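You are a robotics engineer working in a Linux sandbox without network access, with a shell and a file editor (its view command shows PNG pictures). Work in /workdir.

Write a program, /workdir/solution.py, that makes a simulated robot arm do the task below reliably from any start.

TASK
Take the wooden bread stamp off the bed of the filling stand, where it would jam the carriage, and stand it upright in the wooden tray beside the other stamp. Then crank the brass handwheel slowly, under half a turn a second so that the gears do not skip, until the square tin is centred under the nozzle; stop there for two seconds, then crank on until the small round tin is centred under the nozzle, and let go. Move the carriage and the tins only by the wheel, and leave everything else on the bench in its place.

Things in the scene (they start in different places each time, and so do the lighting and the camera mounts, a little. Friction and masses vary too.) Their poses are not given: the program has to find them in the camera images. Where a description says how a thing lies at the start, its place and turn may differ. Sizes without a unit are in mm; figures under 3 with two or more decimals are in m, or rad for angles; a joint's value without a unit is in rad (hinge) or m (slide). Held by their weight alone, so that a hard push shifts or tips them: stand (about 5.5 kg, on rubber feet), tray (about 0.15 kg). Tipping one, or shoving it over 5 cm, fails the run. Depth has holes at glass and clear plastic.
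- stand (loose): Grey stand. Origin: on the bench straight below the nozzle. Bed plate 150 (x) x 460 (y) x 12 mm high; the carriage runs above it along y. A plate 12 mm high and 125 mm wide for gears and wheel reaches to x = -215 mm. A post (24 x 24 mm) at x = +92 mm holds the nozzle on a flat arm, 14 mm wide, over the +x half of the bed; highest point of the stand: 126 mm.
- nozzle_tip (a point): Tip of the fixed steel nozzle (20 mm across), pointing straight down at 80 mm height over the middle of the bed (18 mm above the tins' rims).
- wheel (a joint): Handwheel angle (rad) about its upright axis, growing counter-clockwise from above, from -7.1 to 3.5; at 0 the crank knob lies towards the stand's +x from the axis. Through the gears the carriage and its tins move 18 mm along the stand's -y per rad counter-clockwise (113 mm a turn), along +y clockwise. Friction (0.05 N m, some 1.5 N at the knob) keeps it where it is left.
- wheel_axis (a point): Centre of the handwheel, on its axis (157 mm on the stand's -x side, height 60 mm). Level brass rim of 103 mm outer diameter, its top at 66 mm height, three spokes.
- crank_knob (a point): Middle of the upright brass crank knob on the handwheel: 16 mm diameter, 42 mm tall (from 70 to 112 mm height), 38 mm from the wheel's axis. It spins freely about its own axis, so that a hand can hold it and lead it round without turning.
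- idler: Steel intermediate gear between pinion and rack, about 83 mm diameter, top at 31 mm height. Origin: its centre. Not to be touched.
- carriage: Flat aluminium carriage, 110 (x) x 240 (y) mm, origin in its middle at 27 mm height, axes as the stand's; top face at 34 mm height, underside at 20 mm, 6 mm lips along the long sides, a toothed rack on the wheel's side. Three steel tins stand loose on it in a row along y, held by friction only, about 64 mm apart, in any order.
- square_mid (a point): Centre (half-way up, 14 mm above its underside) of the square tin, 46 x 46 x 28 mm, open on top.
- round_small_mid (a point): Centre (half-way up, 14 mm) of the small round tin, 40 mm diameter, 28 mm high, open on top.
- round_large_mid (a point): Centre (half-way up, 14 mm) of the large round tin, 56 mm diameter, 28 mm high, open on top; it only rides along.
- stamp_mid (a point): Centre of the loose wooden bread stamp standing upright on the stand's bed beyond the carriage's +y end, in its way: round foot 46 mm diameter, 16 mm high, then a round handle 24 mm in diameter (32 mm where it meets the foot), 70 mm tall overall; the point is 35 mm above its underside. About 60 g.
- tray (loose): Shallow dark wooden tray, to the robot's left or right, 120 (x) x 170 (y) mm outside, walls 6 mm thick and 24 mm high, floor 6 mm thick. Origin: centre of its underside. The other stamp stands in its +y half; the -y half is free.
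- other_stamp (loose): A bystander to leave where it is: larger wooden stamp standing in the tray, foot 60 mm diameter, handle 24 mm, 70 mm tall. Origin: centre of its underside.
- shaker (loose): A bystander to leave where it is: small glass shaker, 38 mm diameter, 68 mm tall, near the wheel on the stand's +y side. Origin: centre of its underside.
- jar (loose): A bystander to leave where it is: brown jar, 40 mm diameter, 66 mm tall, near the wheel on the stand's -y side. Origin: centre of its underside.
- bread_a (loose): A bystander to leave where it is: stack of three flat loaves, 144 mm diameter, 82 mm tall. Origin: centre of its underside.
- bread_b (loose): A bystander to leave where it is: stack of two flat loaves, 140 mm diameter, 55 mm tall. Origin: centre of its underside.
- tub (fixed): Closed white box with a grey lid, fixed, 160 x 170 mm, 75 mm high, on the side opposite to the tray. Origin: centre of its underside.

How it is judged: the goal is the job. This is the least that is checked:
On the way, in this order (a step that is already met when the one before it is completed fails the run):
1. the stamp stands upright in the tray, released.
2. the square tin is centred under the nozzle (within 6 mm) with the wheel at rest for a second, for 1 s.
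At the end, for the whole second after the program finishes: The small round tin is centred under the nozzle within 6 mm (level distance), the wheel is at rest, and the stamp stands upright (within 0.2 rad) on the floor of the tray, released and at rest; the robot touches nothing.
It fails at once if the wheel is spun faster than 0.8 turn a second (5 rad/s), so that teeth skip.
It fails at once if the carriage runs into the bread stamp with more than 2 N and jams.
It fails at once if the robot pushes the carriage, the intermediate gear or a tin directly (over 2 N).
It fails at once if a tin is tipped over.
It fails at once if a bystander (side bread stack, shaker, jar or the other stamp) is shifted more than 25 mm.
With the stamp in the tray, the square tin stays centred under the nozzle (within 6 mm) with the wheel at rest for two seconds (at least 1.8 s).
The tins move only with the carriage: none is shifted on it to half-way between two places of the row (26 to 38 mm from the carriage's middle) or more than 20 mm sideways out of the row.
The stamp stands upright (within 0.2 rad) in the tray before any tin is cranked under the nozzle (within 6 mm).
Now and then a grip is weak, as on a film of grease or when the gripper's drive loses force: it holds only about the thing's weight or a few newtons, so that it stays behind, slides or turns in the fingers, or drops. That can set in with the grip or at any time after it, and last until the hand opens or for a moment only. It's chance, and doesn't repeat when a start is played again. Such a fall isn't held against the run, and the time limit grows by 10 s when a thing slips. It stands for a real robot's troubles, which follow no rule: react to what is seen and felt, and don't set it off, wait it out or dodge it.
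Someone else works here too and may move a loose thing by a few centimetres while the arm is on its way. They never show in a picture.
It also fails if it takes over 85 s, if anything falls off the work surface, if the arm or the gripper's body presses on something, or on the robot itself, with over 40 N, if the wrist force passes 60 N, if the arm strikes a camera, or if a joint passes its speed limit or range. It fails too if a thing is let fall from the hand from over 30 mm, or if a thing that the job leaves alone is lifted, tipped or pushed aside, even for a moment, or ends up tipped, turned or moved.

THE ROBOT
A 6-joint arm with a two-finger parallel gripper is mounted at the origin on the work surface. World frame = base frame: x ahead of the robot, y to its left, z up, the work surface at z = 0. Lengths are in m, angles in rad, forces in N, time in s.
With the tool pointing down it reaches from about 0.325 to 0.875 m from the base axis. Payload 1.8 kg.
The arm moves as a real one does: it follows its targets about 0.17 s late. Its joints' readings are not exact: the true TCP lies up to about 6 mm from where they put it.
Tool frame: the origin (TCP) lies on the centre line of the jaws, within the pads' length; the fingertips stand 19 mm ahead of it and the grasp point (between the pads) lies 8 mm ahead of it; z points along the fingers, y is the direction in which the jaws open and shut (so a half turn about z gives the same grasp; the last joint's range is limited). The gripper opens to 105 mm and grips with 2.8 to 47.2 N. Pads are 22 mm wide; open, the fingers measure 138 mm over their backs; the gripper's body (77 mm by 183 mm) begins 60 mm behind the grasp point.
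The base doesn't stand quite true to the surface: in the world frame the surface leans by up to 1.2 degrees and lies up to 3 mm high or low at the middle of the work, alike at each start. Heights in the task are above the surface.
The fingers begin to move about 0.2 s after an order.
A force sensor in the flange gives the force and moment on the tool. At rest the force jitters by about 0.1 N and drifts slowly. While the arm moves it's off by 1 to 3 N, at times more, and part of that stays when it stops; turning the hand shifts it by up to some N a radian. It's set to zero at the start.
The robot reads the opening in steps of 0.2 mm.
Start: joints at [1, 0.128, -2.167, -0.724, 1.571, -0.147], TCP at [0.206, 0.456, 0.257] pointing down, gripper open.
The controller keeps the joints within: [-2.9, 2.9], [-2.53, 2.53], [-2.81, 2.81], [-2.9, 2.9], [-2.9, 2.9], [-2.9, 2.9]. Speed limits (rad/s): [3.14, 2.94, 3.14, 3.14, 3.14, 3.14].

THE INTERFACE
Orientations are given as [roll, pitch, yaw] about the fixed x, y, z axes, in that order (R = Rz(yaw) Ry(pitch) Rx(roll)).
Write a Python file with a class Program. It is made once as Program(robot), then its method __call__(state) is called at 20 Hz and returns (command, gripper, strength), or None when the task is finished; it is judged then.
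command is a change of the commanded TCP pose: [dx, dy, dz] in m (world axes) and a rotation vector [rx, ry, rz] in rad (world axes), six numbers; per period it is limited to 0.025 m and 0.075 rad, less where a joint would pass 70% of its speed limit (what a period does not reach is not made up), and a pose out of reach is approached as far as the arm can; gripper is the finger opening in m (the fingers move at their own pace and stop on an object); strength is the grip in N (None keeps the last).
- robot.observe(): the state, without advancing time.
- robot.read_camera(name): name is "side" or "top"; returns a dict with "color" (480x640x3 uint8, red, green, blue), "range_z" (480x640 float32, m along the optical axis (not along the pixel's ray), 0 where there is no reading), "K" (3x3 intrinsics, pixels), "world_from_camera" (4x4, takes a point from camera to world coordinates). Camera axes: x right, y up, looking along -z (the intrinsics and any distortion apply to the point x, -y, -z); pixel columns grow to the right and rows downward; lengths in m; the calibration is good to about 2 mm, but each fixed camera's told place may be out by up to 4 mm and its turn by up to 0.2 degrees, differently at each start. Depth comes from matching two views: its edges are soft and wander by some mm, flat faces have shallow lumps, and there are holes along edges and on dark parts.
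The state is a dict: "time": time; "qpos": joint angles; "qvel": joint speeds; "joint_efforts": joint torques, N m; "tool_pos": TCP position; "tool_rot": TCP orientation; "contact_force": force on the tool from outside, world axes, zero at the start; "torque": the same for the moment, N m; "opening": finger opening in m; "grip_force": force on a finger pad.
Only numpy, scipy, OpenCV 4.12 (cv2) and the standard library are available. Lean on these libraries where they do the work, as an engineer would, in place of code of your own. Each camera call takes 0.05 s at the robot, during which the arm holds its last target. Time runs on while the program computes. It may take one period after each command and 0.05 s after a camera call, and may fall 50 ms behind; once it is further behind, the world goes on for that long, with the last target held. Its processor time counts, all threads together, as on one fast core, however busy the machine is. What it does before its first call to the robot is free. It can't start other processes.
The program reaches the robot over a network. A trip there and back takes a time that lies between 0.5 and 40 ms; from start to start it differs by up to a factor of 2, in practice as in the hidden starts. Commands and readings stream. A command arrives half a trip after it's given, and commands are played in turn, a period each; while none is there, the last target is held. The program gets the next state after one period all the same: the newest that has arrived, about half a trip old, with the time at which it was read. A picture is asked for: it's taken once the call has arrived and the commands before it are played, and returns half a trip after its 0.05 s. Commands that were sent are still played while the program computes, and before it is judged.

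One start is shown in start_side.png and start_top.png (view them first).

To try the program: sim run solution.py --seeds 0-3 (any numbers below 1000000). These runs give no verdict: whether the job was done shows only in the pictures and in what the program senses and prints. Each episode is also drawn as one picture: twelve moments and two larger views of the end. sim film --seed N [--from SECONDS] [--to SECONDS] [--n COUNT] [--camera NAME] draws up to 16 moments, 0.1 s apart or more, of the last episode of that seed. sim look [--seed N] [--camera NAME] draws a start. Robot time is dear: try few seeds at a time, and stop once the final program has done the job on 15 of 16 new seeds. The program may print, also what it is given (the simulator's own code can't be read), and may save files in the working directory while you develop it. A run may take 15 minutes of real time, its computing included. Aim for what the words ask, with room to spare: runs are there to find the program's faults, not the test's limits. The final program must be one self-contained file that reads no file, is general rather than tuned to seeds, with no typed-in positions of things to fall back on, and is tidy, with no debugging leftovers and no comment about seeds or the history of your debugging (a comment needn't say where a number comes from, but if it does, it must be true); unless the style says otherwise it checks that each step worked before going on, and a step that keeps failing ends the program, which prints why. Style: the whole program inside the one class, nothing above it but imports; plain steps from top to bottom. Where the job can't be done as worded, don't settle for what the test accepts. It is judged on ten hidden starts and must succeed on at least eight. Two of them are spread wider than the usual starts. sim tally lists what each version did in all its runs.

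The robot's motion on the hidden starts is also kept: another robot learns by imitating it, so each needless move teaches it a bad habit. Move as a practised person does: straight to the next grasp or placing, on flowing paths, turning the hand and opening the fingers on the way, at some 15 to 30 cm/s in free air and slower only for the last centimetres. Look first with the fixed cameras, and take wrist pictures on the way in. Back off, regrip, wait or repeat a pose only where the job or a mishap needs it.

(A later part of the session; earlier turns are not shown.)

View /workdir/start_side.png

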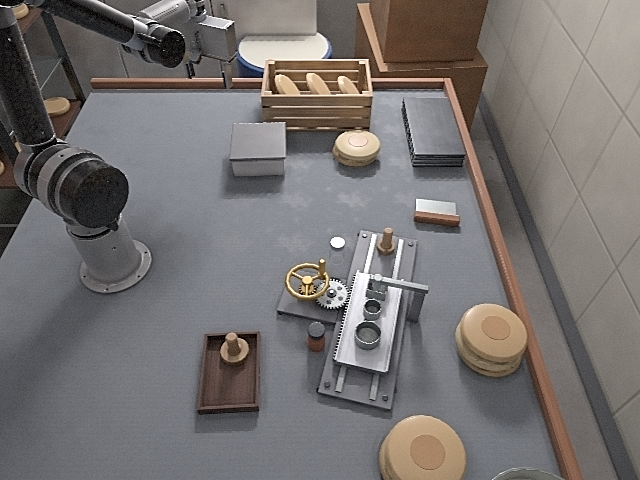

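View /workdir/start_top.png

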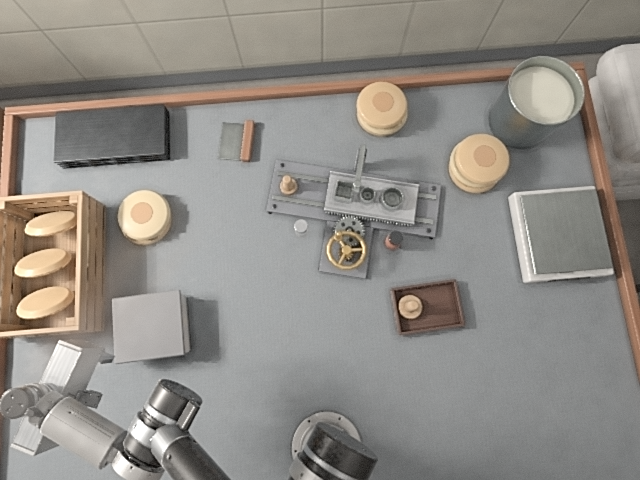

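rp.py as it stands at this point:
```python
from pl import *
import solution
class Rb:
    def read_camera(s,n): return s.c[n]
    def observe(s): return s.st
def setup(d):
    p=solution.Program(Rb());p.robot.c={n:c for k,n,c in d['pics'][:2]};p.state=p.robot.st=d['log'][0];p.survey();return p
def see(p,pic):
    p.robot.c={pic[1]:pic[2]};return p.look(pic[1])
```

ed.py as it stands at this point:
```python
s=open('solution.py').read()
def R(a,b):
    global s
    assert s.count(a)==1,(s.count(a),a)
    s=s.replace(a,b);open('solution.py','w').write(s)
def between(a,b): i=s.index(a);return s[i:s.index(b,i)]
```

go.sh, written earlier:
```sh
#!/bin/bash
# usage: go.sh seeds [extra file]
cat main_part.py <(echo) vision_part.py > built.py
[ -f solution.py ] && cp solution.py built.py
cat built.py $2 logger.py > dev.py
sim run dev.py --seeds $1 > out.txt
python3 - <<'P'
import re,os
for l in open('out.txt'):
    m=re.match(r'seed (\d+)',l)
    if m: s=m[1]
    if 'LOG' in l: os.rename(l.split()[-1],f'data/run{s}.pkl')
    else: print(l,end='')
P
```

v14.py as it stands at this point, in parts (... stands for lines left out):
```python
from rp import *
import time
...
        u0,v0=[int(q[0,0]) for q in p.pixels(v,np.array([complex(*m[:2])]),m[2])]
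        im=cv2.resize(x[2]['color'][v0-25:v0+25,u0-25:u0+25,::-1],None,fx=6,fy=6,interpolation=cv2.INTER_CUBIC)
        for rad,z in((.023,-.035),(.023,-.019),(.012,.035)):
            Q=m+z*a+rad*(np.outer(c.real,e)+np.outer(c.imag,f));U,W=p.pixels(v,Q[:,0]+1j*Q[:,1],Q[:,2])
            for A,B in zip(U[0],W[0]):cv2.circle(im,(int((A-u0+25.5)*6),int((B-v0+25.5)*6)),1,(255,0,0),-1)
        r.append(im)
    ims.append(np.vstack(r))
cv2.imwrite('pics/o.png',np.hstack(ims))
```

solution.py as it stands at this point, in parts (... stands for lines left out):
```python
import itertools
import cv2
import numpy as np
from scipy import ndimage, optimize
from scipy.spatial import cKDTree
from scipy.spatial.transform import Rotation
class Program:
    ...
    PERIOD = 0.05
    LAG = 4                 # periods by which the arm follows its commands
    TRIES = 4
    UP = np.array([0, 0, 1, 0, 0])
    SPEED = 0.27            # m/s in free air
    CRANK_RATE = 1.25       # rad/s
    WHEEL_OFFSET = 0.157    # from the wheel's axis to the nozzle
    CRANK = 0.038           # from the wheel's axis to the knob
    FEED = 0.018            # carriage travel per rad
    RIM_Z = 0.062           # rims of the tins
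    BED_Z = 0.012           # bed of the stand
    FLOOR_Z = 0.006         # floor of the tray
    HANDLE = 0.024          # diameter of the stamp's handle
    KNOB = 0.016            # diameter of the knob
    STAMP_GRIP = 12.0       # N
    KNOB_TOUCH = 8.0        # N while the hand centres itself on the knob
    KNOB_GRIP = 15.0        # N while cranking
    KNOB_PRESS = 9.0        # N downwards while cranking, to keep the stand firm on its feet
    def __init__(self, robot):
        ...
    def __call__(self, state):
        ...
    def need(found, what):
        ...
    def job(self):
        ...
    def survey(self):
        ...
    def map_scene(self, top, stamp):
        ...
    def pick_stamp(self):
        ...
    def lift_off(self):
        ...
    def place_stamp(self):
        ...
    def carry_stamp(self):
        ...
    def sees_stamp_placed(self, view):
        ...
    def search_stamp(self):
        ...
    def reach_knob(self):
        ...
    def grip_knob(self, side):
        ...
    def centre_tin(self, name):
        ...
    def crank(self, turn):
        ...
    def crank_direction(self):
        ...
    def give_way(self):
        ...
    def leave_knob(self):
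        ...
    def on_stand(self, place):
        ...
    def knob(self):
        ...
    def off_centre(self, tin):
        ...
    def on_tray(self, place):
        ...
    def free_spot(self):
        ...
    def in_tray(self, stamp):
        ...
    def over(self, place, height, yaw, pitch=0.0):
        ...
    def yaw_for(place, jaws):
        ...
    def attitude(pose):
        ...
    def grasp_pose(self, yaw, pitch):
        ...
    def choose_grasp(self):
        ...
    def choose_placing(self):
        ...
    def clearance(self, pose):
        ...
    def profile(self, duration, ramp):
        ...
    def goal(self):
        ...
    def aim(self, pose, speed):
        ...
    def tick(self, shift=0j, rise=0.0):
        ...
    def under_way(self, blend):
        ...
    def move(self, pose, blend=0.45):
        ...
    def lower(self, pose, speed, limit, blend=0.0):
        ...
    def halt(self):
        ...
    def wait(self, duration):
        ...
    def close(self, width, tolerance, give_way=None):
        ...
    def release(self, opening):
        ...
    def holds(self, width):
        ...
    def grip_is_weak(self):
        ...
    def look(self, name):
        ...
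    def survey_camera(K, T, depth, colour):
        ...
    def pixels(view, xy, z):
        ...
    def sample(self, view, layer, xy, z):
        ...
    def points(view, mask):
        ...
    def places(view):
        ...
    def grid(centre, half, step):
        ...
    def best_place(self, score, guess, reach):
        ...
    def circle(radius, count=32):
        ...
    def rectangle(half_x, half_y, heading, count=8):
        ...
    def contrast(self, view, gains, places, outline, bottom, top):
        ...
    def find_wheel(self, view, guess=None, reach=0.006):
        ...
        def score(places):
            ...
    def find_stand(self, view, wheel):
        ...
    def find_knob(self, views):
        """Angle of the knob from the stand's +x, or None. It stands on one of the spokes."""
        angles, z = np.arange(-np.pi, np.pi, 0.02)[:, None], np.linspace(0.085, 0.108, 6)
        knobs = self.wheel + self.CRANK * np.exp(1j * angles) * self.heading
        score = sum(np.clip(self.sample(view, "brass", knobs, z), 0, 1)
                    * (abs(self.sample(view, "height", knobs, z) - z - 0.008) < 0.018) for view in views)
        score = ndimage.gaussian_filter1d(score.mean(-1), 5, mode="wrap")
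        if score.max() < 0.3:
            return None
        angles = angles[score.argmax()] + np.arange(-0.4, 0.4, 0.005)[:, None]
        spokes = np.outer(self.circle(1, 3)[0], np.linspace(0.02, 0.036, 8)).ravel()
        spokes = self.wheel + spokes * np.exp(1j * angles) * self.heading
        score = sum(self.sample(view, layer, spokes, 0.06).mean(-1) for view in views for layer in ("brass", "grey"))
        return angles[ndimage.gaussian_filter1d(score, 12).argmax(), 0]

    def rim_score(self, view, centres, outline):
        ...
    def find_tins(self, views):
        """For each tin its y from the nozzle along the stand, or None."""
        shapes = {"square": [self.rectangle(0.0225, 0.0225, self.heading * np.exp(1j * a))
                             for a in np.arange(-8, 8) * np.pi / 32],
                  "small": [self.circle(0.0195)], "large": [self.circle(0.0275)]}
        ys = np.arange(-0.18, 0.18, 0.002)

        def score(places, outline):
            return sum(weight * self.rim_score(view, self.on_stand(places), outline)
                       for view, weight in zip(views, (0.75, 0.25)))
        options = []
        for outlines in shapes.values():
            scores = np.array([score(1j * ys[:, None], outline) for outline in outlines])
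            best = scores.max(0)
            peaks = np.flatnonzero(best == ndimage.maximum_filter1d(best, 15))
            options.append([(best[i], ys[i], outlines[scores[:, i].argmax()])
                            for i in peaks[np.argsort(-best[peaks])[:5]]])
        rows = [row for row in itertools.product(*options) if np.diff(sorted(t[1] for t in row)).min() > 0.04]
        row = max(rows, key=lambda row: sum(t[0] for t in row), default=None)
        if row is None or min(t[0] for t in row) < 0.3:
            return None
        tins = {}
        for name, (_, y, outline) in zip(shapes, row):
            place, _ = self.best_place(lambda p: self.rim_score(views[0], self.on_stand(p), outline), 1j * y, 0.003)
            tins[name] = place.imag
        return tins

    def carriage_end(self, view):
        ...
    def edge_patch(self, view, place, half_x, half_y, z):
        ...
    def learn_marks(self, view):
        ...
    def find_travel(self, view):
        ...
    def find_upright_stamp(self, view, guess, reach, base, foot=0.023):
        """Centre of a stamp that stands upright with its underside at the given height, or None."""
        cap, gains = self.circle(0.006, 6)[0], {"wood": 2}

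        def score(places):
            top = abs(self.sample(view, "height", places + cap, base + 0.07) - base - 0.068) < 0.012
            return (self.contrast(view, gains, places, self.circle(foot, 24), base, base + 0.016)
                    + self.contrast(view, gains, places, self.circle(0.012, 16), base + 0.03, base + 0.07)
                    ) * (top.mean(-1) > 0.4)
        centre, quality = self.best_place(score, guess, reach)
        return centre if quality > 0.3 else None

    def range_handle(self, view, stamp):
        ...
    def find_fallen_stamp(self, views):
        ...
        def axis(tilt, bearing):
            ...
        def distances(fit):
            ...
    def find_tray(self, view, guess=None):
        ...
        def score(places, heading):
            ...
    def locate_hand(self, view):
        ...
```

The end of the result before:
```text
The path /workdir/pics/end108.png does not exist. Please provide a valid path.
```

```bash
cd /workdir; cp solution.py v14.py; ./go.sh 111
python3 - <<'E'
import cv2,glob,numpy as np
I=[]
for s in range(108,116):
    g=glob.glob(f'pics/film_*_{s}.png')
    if not g or s==111: I.append(I[0]*0);continue
    im=cv2.imread(g[0])[675:];im=np.hstack([im[70:420,60:540],im[70:420,680:1160]]);cv2.putText(im,str(s),(5,25),0,.8,(0,255,255),2);I.append(im)
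cv2.imwrite('pics/end108.png',np.vstack([np.hstack(I[i:i+2]) for i in range(0,8,2)]))
from rp import *
d,L=run(111);p=solution.Program(Rb());p.robot.c={n:c for k,n,c in d['pics'][:2]};p.state=p.robot.st=d['log'][0]
try:p.survey()
except Exception as e:print(e)
print(p.wheel,np.angle(p.heading));r=[]
for pic in d['pics'][:2]:
    v=see(p,pic);x,y=np.mgrid[.12:-.23:-.0006,.26:-.26:-.0006];P=p.on_stand(x+1j*y)
    r.append(np.hstack([np.dstack([np.exp(p.sample(v,'grey',P,.062))/3-10]*3).clip(0,255).astype(np.uint8),cv2.applyColorMap(np.clip(p.sample(v,'height',P,.062)*3000+20,0,255).astype(np.uint8),cv2.COLORMAP_TURBO)]))
cv2.imwrite('pics/o.png',np.vstack(r))
E
```

View /workdir/pics/o.png

View /workdir/pics/end108.png

```text
seed 111: ran (1.47 s, 0.06 s of it while the program computed)
  peaks (forces smoothed over 0.04 s; joint_speed as a share of its limit): {'wrist_N': 0.01, 'joint_speed': 0.0}
  printed:
    [0.0 wheel (519.5 3.0)] [0.0 wheel (523.0 7.0)] [0.0 knob 0.5184] [0.0 tins None] Stopped: cannot find the three tins.
    
1 run
cannot find the three tins
(0.52125+0.005j) -0.07599999999999871
```

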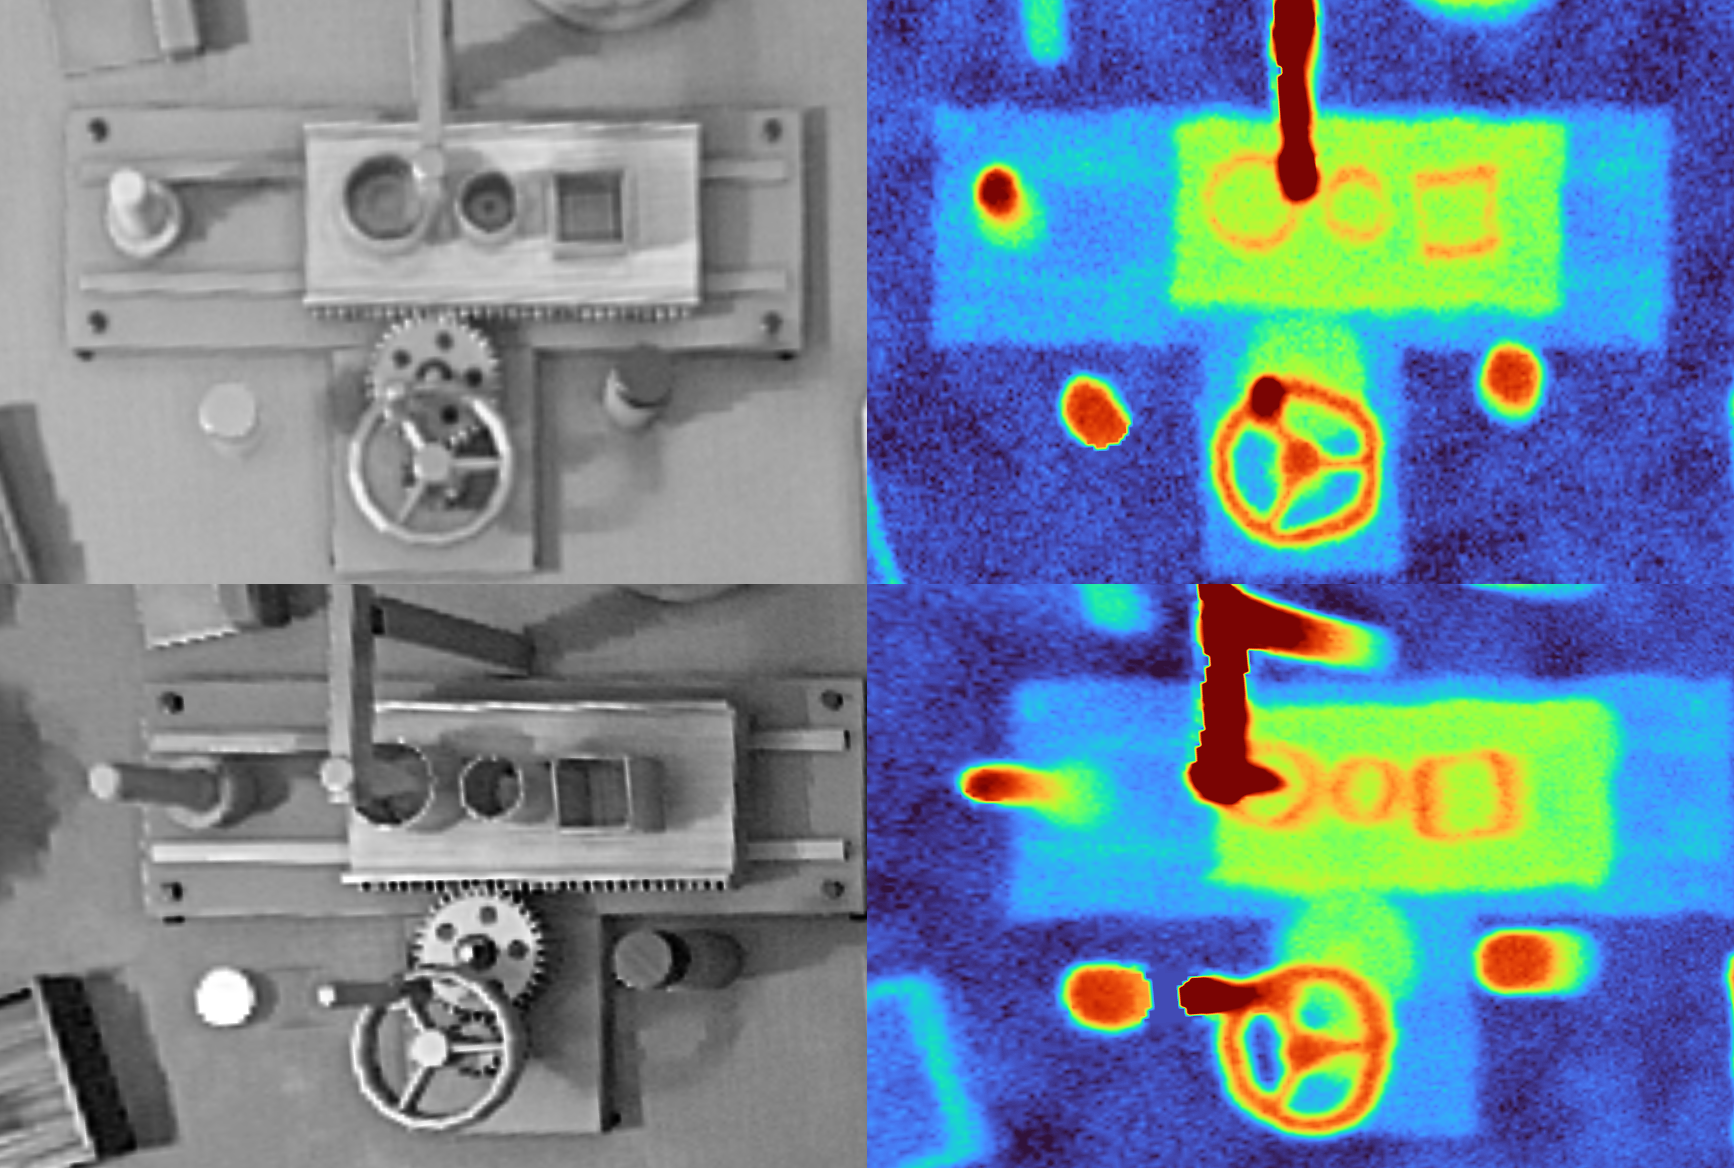

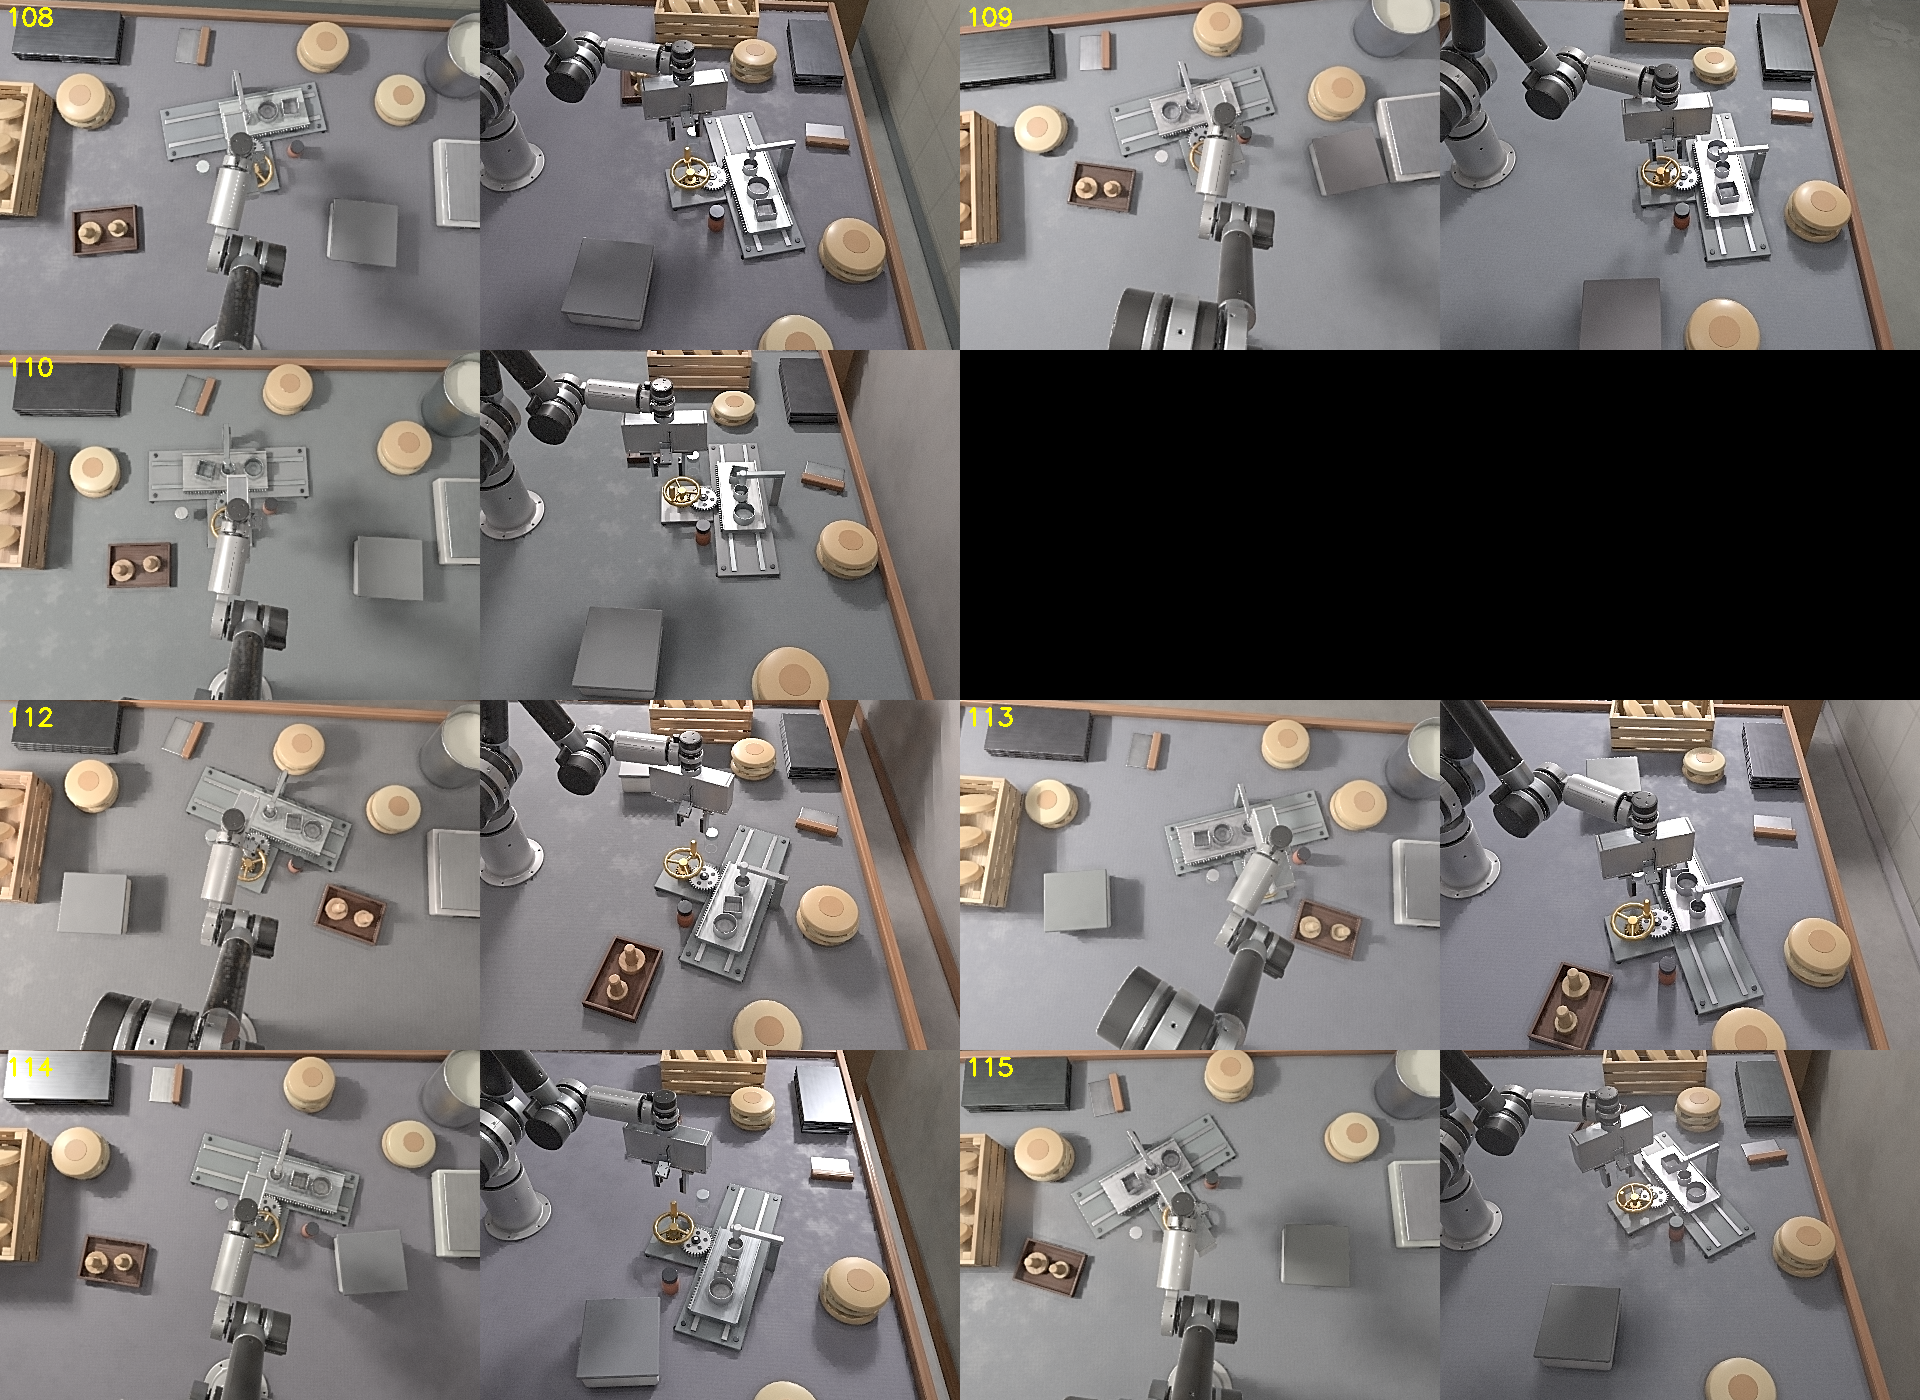

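```bash
cd /workdir; python3 - <<'E'
from ed import R
R('''        def score(places, outline):
            return sum(weight * self.rim_score(view, self.on_stand(places), outline)
''','''        def score(outline):
            return sum(weight * self.rim_score(view, band[..., None], outline).max(0)
''')
R('''        ys = np.arange(-0.18, 0.18, 0.002)
''','''        ys = np.arange(-0.18, 0.18, 0.002)
        band = self.on_stand(np.linspace(-0.004, 0.004, 5)[:, None] + 1j * ys)
''')
R('score(1j * ys[:, None], outline)','score(outline)')
E
cat > v19.py <<'E'
from rp import *
import v14,time
src=open('solution.py').read().replace("        if row is None or min(","        print(np.round([t[0] for t in row],2),'margin %.2f'%np.diff(sorted(sum(t[0] for t in r) for r in rows))[-1],end=' ')\n        if row is None or min(")
ns={};exec(src,ns)
for s in [*range(22),111]:
    d,L=run(s);solution.Program=ns['Program'];t=time.process_time();p=setup(d);t=time.process_time()-t;solution.Program=v14.Program
    a=np.array(list(p.tins.values()))*1e3
    print(s,a,a-np.array(list(setup(d).tins.values()))*1e3 if s<100 else '',round(t,2))
E
OMP_NUM_THREADS=1 python3 v19.py; ./go.sh 111 check.py
```

```text
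[0.99 1.04 0.91] margin 0.62 0 [ -27.5 -112.5   34.5] [0. 0. 0.] 0.25
[0.78 1.04 0.85] margin 0.40 1 [ 31.5 -92.5 -29. ] [0. 0. 0.] 0.23
[1.15 1.02 1.04] margin 0.73 2 [-98.5 -31.   32. ] [0. 0. 0.] 0.19
[0.95 1.03 1.1 ] margin 0.59 3 [ 35.5 -32.  -95.5] [0. 0. 0.] 0.18
[0.81 1.03 0.84] margin 0.48 4 [-91.5  38.  -26.5] [0. 0. 0.] 0.2
[0.92 0.89 0.92] margin 0.55 5 [-96.  40. -31.] [0. 0. 0.] 0.22
[0.68 0.77 0.62] margin 0.44 6 [-93.5  36.5 -34.5] [0. 0. 0.] 0.2
[0.97 1.07 0.98] margin 0.69 7 [-99.  -33.   33.5] [0.5 0.  0. ] 0.22
[1.05 0.96 0.97] margin 0.71 8 [-33.5  36.  -96. ] [0. 0. 0.] 0.22
[0.75 0.85 0.85] margin 0.42 9 [-32. -91.  37.] [0. 0. 0.] 0.23
[0.92 0.88 0.97] margin 0.55 10 [  35.   -27.5 -101. ] [0. 0. 0.] 0.24
[0.6  0.77 0.82] margin 0.28 11 [ -32.5 -113.5   29. ] [0. 0. 0.] 0.23
[0.86 1.06 0.92] margin 0.57 12 [-93.  -36.5  32. ] [0. 0. 0.] 0.25
[0.62 0.95 0.69] margin 0.31 13 [ -31. -103.   36.] [1.5 0.  0. ] 0.22
[0.77 0.79 0.72] margin 0.43 14 [-92.5 -28.5  32. ] [0. 0. 0.] 0.25
[0.61 0.65 0.72] margin 0.29 15 [-92.5 -28.   27. ] [0. 0. 0.] 0.25
[0.8  0.8  0.68] margin 0.47 16 [-33.5  37.  -92. ] [0. 0. 0.] 0.23
[0.91 1.1  0.82] margin 0.67 17 [ 35.5 -34.5 -96. ] [0. 0. 0.] 0.23
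[0.76 0.94 0.63] margin 0.44 18 [-93.5  37.5 -32.5] [0. 0. 0.] 0.22
[0.83 0.91 0.82] margin 0.17 19 [-93.   33.5 -27.5] [0. 0. 0.] 0.25
[0.85 0.73 0.76] margin 0.41 20 [ 30.  -28.5 -97.5] [0. 0. 0.] 0.24
[0.94 0.85 0.71] margin 0.51 21 [ -34.5   39.5 -107. ] [0. 0. 0.] 0.25
[0.9  1.04 1.06] margin 0.40 111 [-93.  -32.5  28. ]  0.24
seed 111: ran (33.5 s, 0.68 s of it while the program computed)
  peaks (forces smoothed over 0.04 s; joint_speed as a share of its limit): {'wrist_N': 34.46, 'joint_speed': 0.25}
  printed:
    [0.0 wheel (519.5 3.0)] [0.0 wheel (523.0 7.0)] [0.0 knob 0.5184] [0.0 tins {'square': '-0.0930', 'small': '-0.0325', 'large': '0.0280'}] [0.0 tray (508.0 355.0) (975.6 219.5)] [0.0 upright_stamp (480.5 397.5)] [0.0 upright_stamp (696.4 174.1)] [2.8 locate_hand (2.8 -7.7)] [2.8 upright_stamp (690.9 166.6)] [6.0 tray (507.0 352.0) (963.4 268.0)] [9.6 upright_stamp None] [9.6 upright_stamp None] The stamp did not get into the tray: looking for it.
    [10.2 upright_stamp None] [12.7 tray (508.5 354.5) (969.8 243.9)] [12.7 fallen_stamp [0.51964019 0.32087902 0.03926138] [ 0.02060552 -0.00312745  0.99978279]] [13.2 tray (508.0 355.5) (969.8 243.9)] [13.2 fallen_stamp [0.52199336 0.32040859 0.041424  ] [ 0.04232877 -0.04420142  0.9981255 ]] [13.7 tray (507.5 356.0) (975.6 219.5)] [13.7 fallen_stamp [0.5221905  0.32240394 0.03985313] [ 0.04423387 -0.06014367  0.99720916]] [15.7 locate_hand (4.1 -7.6)] [15.7 wheel (521.2 5.5)] [22.1 travel 0.0925] The square tin stands 0.5 mm from the nozzle.
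    [27.5 travel 0.0340] [28.9 travel 0.0340] The small round tin stands 1.5 mm from the nozzle.
    [32.1 wheel (520.0 8.0)] 
    CHECK small (-1.5+0.5j) stand moved (0.2+0j)
    
seed 111 drawn, picture: /workdir/pics/film_64_111.png
1 run
```

```bash
cd /workdir; cat > v20.py <<'E'
from rp import *
d,L=run(111);p=setup(d);ims=[]
for pic in d['pics'][4:6]:
    c=pic[2];u,v=proj(c,np.array([.52,.32,.04]));ims.append(cv2.resize(cv2.getRectSubPix(c['color'][...,::-1].copy(),(110,110),(u,v)),(480,480),interpolation=cv2.INTER_CUBIC))
    V=see(p,pic);ims.append(cv2.resize(cv2.getRectSubPix(cv2.applyColorMap(np.clip(V['height']*2500,0,255).astype(np.uint8),cv2.COLORMAP_TURBO),(110,110),(u,v)),(480,480)))
I=[]
for s in [*range(22),111]:
    d,L=run(s);p=setup(d);o=[]
    for n in('square','small','large'):
        ols={'square':[p.rectangle(.0225,.0225,p.heading*np.exp(1j*a),16) for a in np.arange(-16,16)*np.pi/64],'small':[p.circle(.0195)],'large':[p.circle(.0275)]}[n]
        g=p.grid(1j*p.tins[n],.007,.0005)[6:-6];C=[np.max([p.rim_score(v,p.on_stand(g)[...,None],ol) for ol in ols],axis=(0,1)) for v in p.first_views]
        o.append([c.argmax()*.5-7 for c in C])
        if n=='square' and s in(6,13,20,11):I.append(plot(np.arange(29)*.5-7,np.array(C).T,str(s),480,250))
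    Q=[];bp=p.best_place
    def b2(*a):
        r=bp(*a);Q.append(round(float(r[1]),2));return r
    p.best_place=b2;p.find_upright_stamp(p.first_views[0],p.tray[0],.06,.006,.03);p.find_upright_stamp(p.first_views[0],p.free_spot(),.021,.006)
    k0=np.flatnonzero((abs(L['opening']-.0157)<.001)&(L['grip_force']>5))
    if len(k0):
        k=[x[0] for x in d['pics'] if x[0]<k0[0]][-1] if s<100 else d['pics'][4][0]
        for pic in d['pics']:
            if pic[0]==k:p.find_upright_stamp(see(p,pic),p.free_spot(),.021,.006)
    print(s,np.array(o).T.ravel(),'other,empty,placed',Q)
cv2.imwrite('pics/o.png',np.vstack([np.hstack(ims),np.hstack(I)]))
E
python3 v20.py
```

View /workdir/pics/o.png

```text
0 [ 0.  0.  0. -1. -1.  0.] other,empty,placed [0.46, 0.0, 0.46]
1 [ 0.   0.   0.  -1.5 -2.5 -2.5] other,empty,placed [0.5, 0.0, 0.64]
2 [0.  0.  0.  0.5 0.  1. ] other,empty,placed [0.58, 0.0, 0.0, 0.53]
3 [ 0.  0.  0. -2. -2. -1.] other,empty,placed [0.42, 0.0, 0.0]
4 [ 0.   0.   0.  -1.5 -2.  -2.5] other,empty,placed [0.49, 0.0, 0.41]
5 [ 0.   0.   0.  -3.5 -6.5 -4.5] other,empty,placed [0.53, 0.0, 0.0, 0.34]
6 [ 0.  0.  0. -4. -7. -5.] other,empty,placed [0.42, 0.0, 0.0, 0.42]
7 [ 0.  0.  0. -1. -1.  0.] other,empty,placed [0.46, 0.0, 0.18, 0.46]
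8 [ 0.5  0.   0.  -2.5 -2.5 -2. ] other,empty,placed [0.56, 0.0, 0.0]
9 [ 1.   0.   0.  -4.  -3.5  0. ] other,empty,placed [0.38, 0.0, 0.45]
10 [ 1.   0.   0.   1.  -2.5 -1. ] other,empty,placed [0.52, 0.0, -0.0, 0.47]
11 [ 0.  0.  0. -5. -4. -3.] other,empty,placed [0.48, 0.0]
12 [ 0.   0.   0.  -2.  -2.5 -2. ] other,empty,placed [0.43, 0.0, 0.37]
13 [-1.5  0.   0.  -7.  -2.5 -2. ] other,empty,placed [0.51, 0.0, 0.47]
14 [ 0.   0.   0.  -3.5 -5.5 -2.5] other,empty,placed [0.44, 0.0, -0.0, 0.4]
15 [ 0.  0.  0. -6. -6. -2.] other,empty,placed [0.37, 0.0, 0.4]
16 [ 0.   0.   0.  -2.5 -3.  -2. ] other,empty,placed [0.4, 0.0, 0.38]
17 [ 0.   0.   0.  -3.5 -1.  -1.5] other,empty,placed [0.43, 0.0]
18 [ 0.   0.   0.  -4.5 -5.5 -5.5] other,empty,placed [0.42, 0.0, 0.31]
19 [ 0.   0.   0.  -0.5 -6.5 -1. ] other,empty,placed [0.48, 0.0, 0.25, 0.45]
20 [-0.5  0.   0.  -2.5 -4.  -3. ] other,empty,placed [0.54, 0.0, 0.47]
21 [ 0.   0.   0.   1.5 -1.  -0.5] other,empty,placed [0.33, 0.0, -0.0, 0.36]
111 [ 0.   0.   0.  -2.  -2.5  0. ] other,empty,placed [0.4, -0.0, -0.0, 0.25]
```

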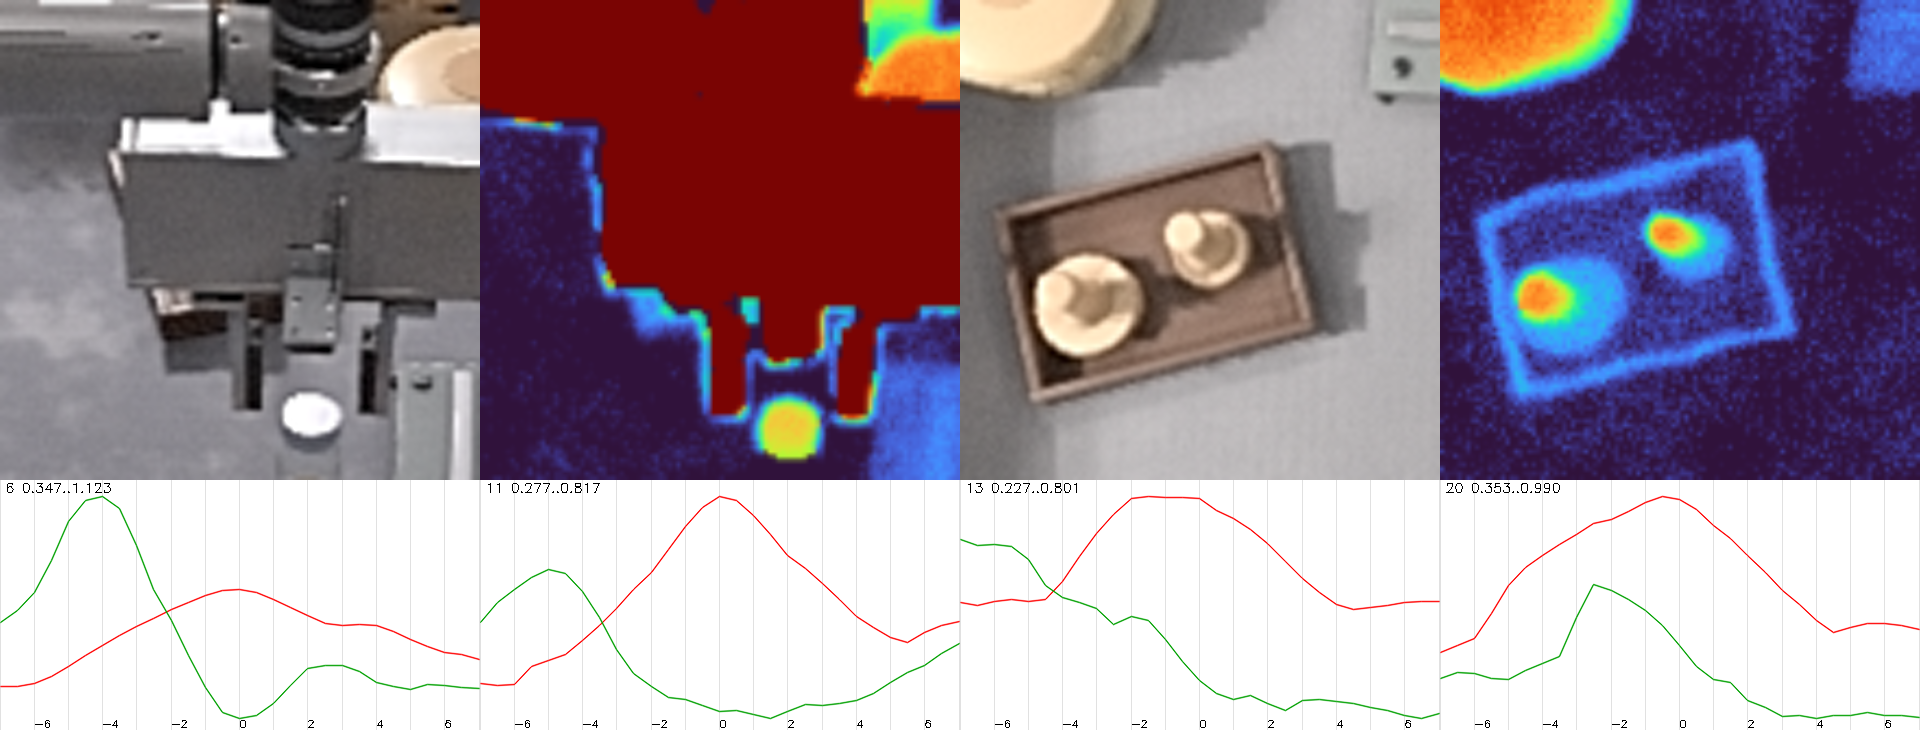

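```bash
cd /workdir; python3 - <<'E'
from ed import R
R('centre if quality > 0.3 else','centre if quality > 0.13 else')
from rp import *
import re
src=re.sub(r'( +)return (.*) if quality > ([\d.]+) else None',r'\1Q.setdefault((\3,view["eye"][1]<-.4),[]).append(float(quality))\n\g<0>',open('solution.py').read())
src=src.replace("        if score.max() < 0.3:","        Q.setdefault(('knob',len(views)),[]).append(score.max())\n        if score.max() < 0.3:")
ns={'Q':{}};exec(src,ns);solution.Program=ns['Program']
for s in [*range(22),111]:
    d,L=run(s);p=setup(d);p.find_knob(p.first_views[1:])
    for x in d['pics']:
        if abs(L['opening'][x[0]]-.0235)<.001:p.find_tray(see(p,x),p.tray)
for k,v in ns['Q'].items():print(k,np.round(sorted(v)[:4],2),round(np.median(v),2))
E
```

```text
(0.35, np.False_) [0.74 0.81 0.81 0.83] 0.86
(0.35, np.True_) [0.68 0.69 0.73 0.74] 0.85
('knob', 2) [1.23 1.29 1.38 1.39] 1.56
(0.6, np.False_) [1.47 1.51 1.55 1.57] 1.68
(0.13, np.False_) [0.33 0.37 0.38 0.4 ] 0.62
('knob', 1) [0.48 0.49 0.52 0.62] 0.75
(0.6, np.True_) [0.84 1.08 1.17 1.17] 1.25
```

```bash
cd /workdir; sim run solution.py --seeds 200-207 | grep -v drawn
```

```text
seed 200: ran (26.18 s, 0.21 s of it while the program computed)
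  peaks (forces smoothed over 0.04 s; joint_speed as a share of its limit): {'wrist_N': 26.99, 'joint_speed': 0.27}
  printed:
    The square tin stands 1.0 mm from the nozzle.
    The small round tin stands 1.5 mm from the nozzle.
seed 201: ran (29.23 s, 0.25 s of it while the program computed)
  peaks (forces smoothed over 0.04 s; joint_speed as a share of its limit): {'wrist_N': 33.94, 'joint_speed': 0.29}
  printed:
    The square tin stands 0.0 mm from the nozzle.
    The small round tin stands 0.5 mm from the nozzle.
seed 202: ran (26.11 s, 0.23 s of it while the program computed)
  peaks (forces smoothed over 0.04 s; joint_speed as a share of its limit): {'wrist_N': 36.76, 'joint_speed': 0.3}
  printed:
    The square tin stands 0.0 mm from the nozzle.
    The small round tin stands 0.0 mm from the nozzle.
seed 203: ran (22.43 s, 0.25 s of it while the program computed)
  peaks (forces smoothed over 0.04 s; joint_speed as a share of its limit): {'wrist_N': 31.34, 'joint_speed': 0.27}
  printed:
    The square tin stands 1.0 mm from the nozzle.
    The small round tin stands 1.0 mm from the nozzle.
seed 204: ran (20.98 s, 0.21 s of it while the program computed)
  peaks (forces smoothed over 0.04 s; joint_speed as a share of its limit): {'wrist_N': 40.93, 'joint_speed': 0.25}
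  printed:
    The square tin stands 1.0 mm from the nozzle.
    The small round tin stands 0.5 mm from the nozzle.
seed 205: ran (23.02 s, 0.25 s of it while the program computed)
  peaks (forces smoothed over 0.04 s; joint_speed as a share of its limit): {'wrist_N': 36.98, 'joint_speed': 0.27}
  printed:
    The square tin stands 0.5 mm from the nozzle.
    The small round tin stands 1.0 mm from the nozzle.
seed 206: ran (22.42 s, 0.24 s of it while the program computed)
  peaks (forces smoothed over 0.04 s; joint_speed as a share of its limit): {'wrist_N': 27.81, 'joint_speed': 0.39}
  printed:
    The square tin stands 0.0 mm from the nozzle.
    The small round tin stands 0.5 mm from the nozzle.
seed 207: ran (24.65 s, 0.23 s of it while the program computed)
  peaks (forces smoothed over 0.04 s; joint_speed as a share of its limit): {'wrist_N': 35.09, 'joint_speed': 0.31}
  printed:
    The square tin stands 0.5 mm from the nozzle.
    The small round tin stands 1.0 mm from the nozzle.
8 run
```

```bash
cd /workdir; sim run solution.py --seeds 208-215 | grep -v drawn; sim tally
python3 - <<'E'
import cv2,glob,numpy as np
I=[]
for s in range(200,216):
    im=cv2.imread(glob.glob(f'pics/film_*_{s}.png')[0])[675:];im=np.hstack([im[110:370,100:480],im[150:410,790:1040]]);cv2.putText(im,str(s),(5,25),0,.8,(0,255,255),2);I.append(im)
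I+=[I[0]*0]*2
cv2.imwrite('pics/end200.png',np.vstack([np.hstack(I[i:i+3]) for i in range(0,18,3)]))
E
grep -nE "seed|debug|open\(" solution.py; awk 'length>120' solution.py
```

View /workdir/pics/end200.png

```text
seed 208: ran (30.06 s, 0.28 s of it while the program computed)
  peaks (forces smoothed over 0.04 s; joint_speed as a share of its limit): {'wrist_N': 38.47, 'joint_speed': 0.31}
  printed:
    The square tin stands 0.5 mm from the nozzle.
    The small round tin stands 2.0 mm from the nozzle.
seed 209: ran (27.88 s, 0.25 s of it while the program computed)
  peaks (forces smoothed over 0.04 s; joint_speed as a share of its limit): {'wrist_N': 36.55, 'joint_speed': 0.24}
  printed:
    The square tin stands 0.0 mm from the nozzle.
    The small round tin stands 0.5 mm from the nozzle.
seed 210: ran (28.77 s, 0.25 s of it while the program computed)
  peaks (forces smoothed over 0.04 s; joint_speed as a share of its limit): {'wrist_N': 37.33, 'joint_speed': 0.4}
  printed:
    The square tin stands 0.5 mm from the nozzle.
    The small round tin stands 1.0 mm from the nozzle.
seed 211: ran (28.37 s, 0.24 s of it while the program computed)
  peaks (forces smoothed over 0.04 s; joint_speed as a share of its limit): {'wrist_N': 33.5, 'joint_speed': 0.25}
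  printed:
    The square tin stands 0.0 mm from the nozzle.
    The small round tin stands 0.5 mm from the nozzle.
seed 212: ran (25.4 s, 0.23 s of it while the program computed)
  peaks (forces smoothed over 0.04 s; joint_speed as a share of its limit): {'wrist_N': 26.62, 'joint_speed': 0.28}
  printed:
    The square tin stands 0.5 mm from the nozzle.
    The small round tin stands 0.5 mm from the nozzle.
seed 213: ran (22.47 s, 0.18 s of it while the program computed)
  peaks (forces smoothed over 0.04 s; joint_speed as a share of its limit): {'wrist_N': 34.79, 'joint_speed': 0.34}
  printed:
    The square tin stands 0.0 mm from the nozzle.
    The small round tin stands 0.0 mm from the nozzle.
seed 214: ran (22.23 s, 0.2 s of it while the program computed)
  peaks (forces smoothed over 0.04 s; joint_speed as a share of its limit): {'wrist_N': 37.18, 'joint_speed': 0.37}
  printed:
    The square tin stands 0.0 mm from the nozzle.
    The small round tin stands 1.0 mm from the nozzle.
seed 215: ran (28.47 s, 0.24 s of it while the program computed)
  peaks (forces smoothed over 0.04 s; joint_speed as a share of its limit): {'wrist_N': 37.4, 'joint_speed': 0.31}
  printed:
    The square tin stands 0.0 mm from the nozzle.
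    The small round tin stands 0.5 mm from the nozzle.
8 run
versions 1-5: 24 runs
version 6, dev.py: 2 runs, on seeds 1-2; peak wrist force 53 N, highest fall 0 mm, largest shift of a thing to be left alone 8 mm
version 7, dev.py: 4 runs, on seeds 7-10; peak wrist force 34 N, highest fall 0 mm, largest shift of a thing to be left alone 0 mm
version 8, dev.py: 4 runs, on seeds 8-11; peak wrist force 47 N, highest fall 77 mm, largest shift of a thing to be left alone 13 mm
version 9, dev.py: 2 runs, on seeds 12-13; peak wrist force 32 N, highest fall 0 mm, largest shift of a thing to be left alone 0 mm
version 10, dev.py: 4 runs, on seeds 14-17; peak wrist force 44 N, highest fall 71 mm, largest shift of a thing to be left alone 9 mm
version 11, dev.py: 4 runs, on seeds 18-21; peak wrist force 38 N, highest fall 0 mm, largest shift of a thing to be left alone 0 mm
version 12, dev.py: 1 runs, on seeds 19; peak wrist force 32 N, highest fall 0 mm, largest shift of a thing to be left alone 0 mm
version 13, dev.py: 1 runs, on seeds 13; peak wrist force 31 N, highest fall 0 mm, largest shift of a thing to be left alone 0 mm
version 14, solution.py: 16 runs, on seeds 100-115; peak wrist force 38 N, highest fall 0 mm, largest shift of a thing to be left alone 0 mm
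version 15, dev.py: 1 runs, on seeds 111; peak wrist force 0 N, highest fall 0 mm, largest shift of a thing to be left alone 0 mm
version 16, dev.py: 1 runs, on seeds 111; peak wrist force 34 N, highest fall 0 mm, largest shift of a thing to be left alone 0 mm
version 17, solution.py as it stands: 16 runs, on seeds 200-215; peak wrist force 41 N, highest fall 0 mm, largest shift of a thing to be left alone 0 mm
```

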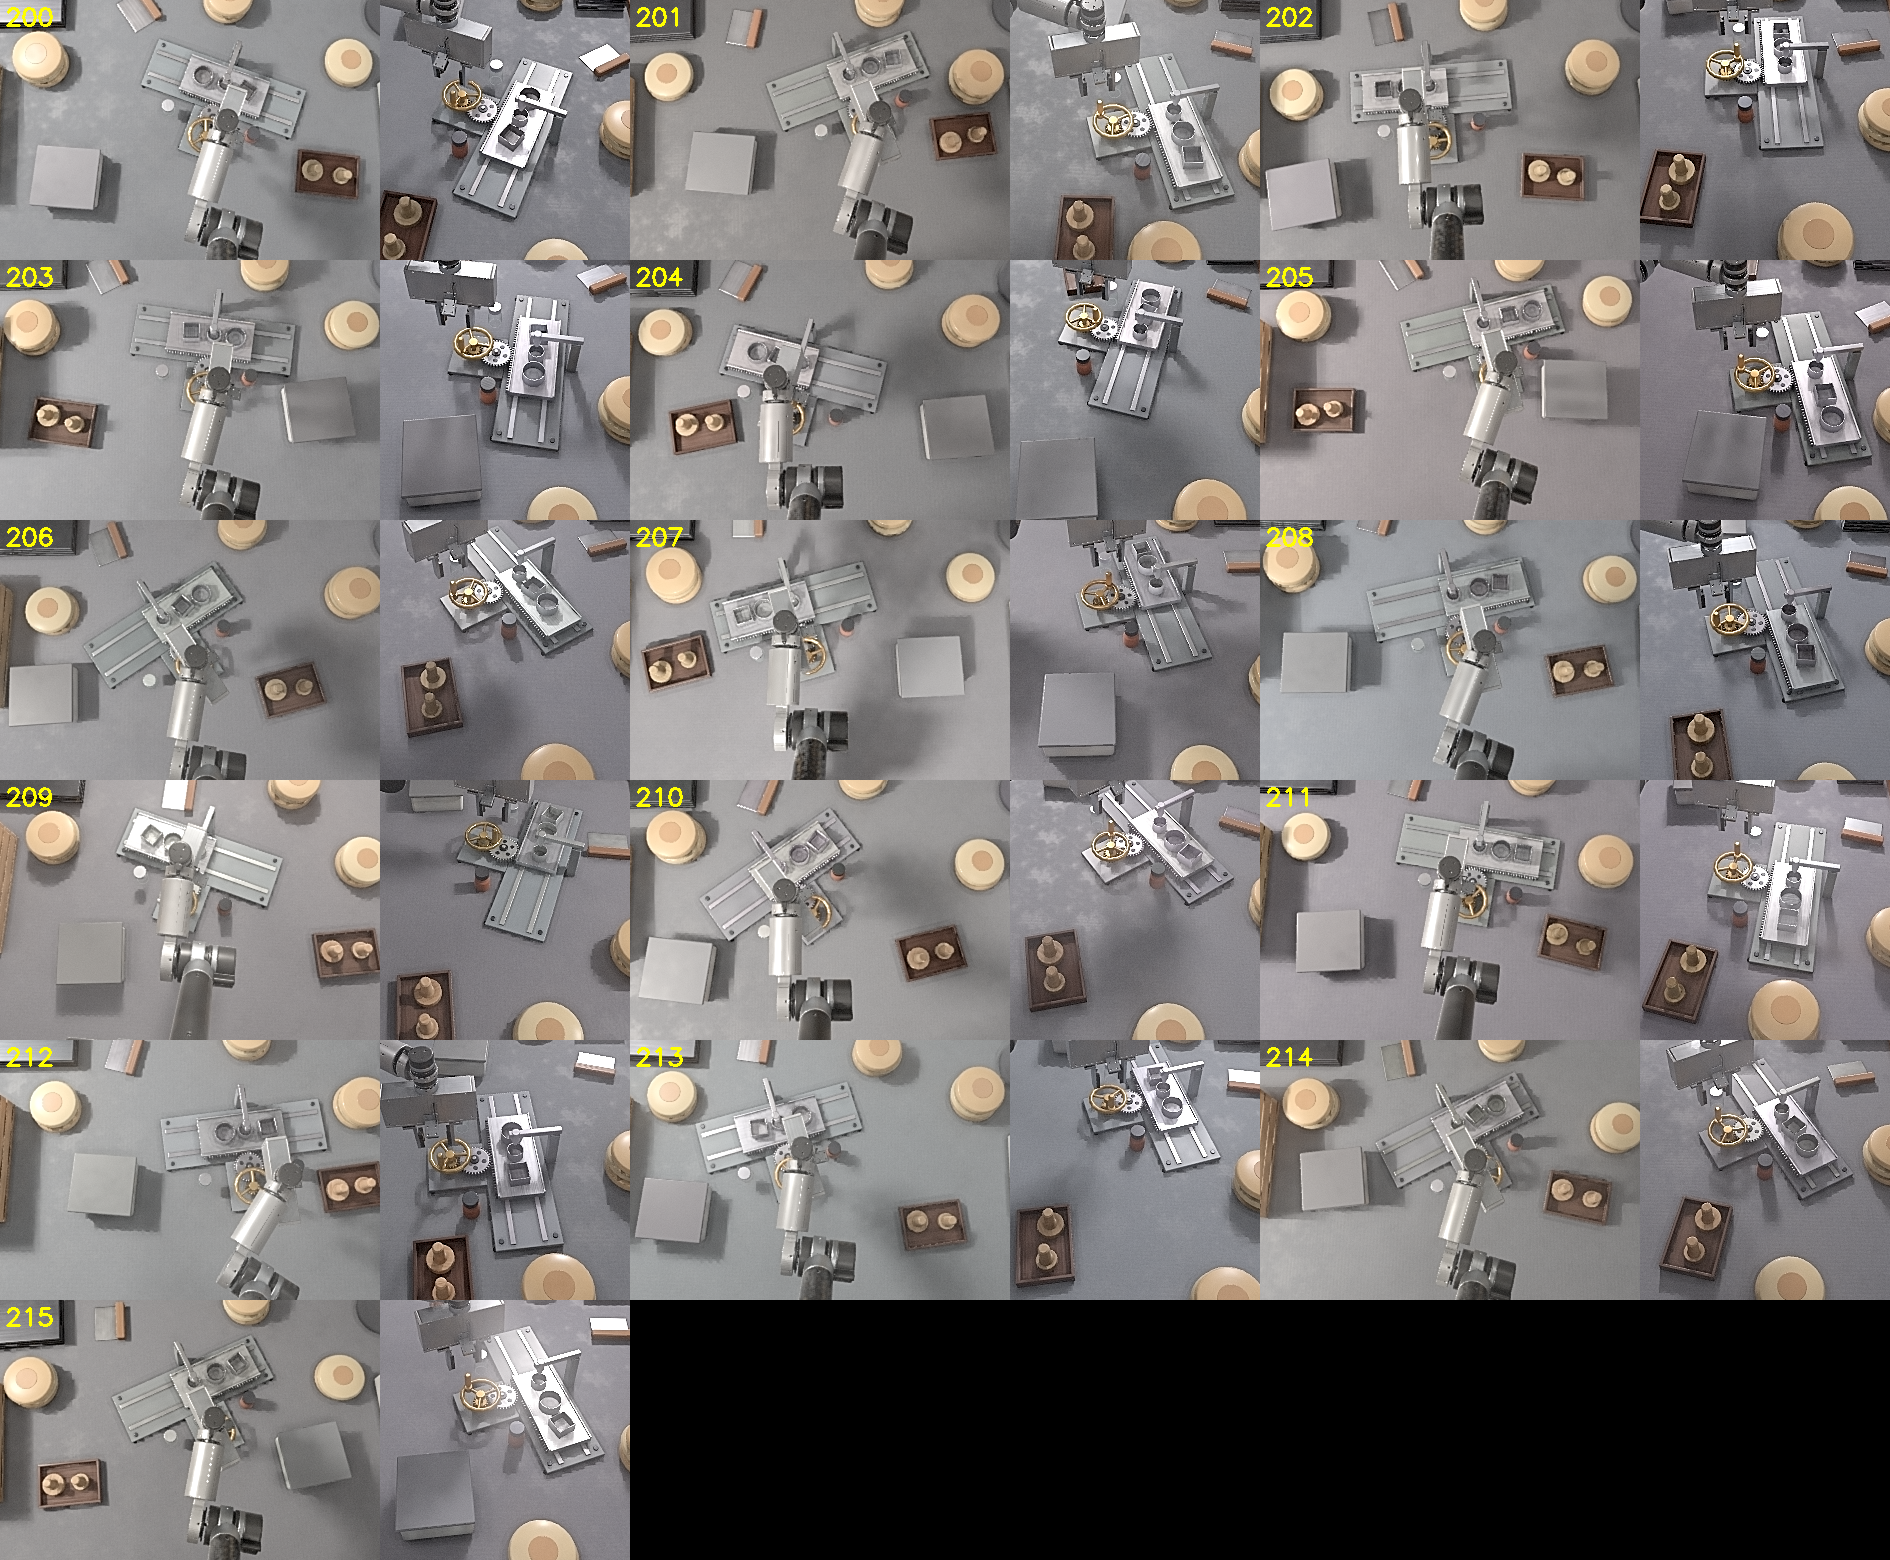

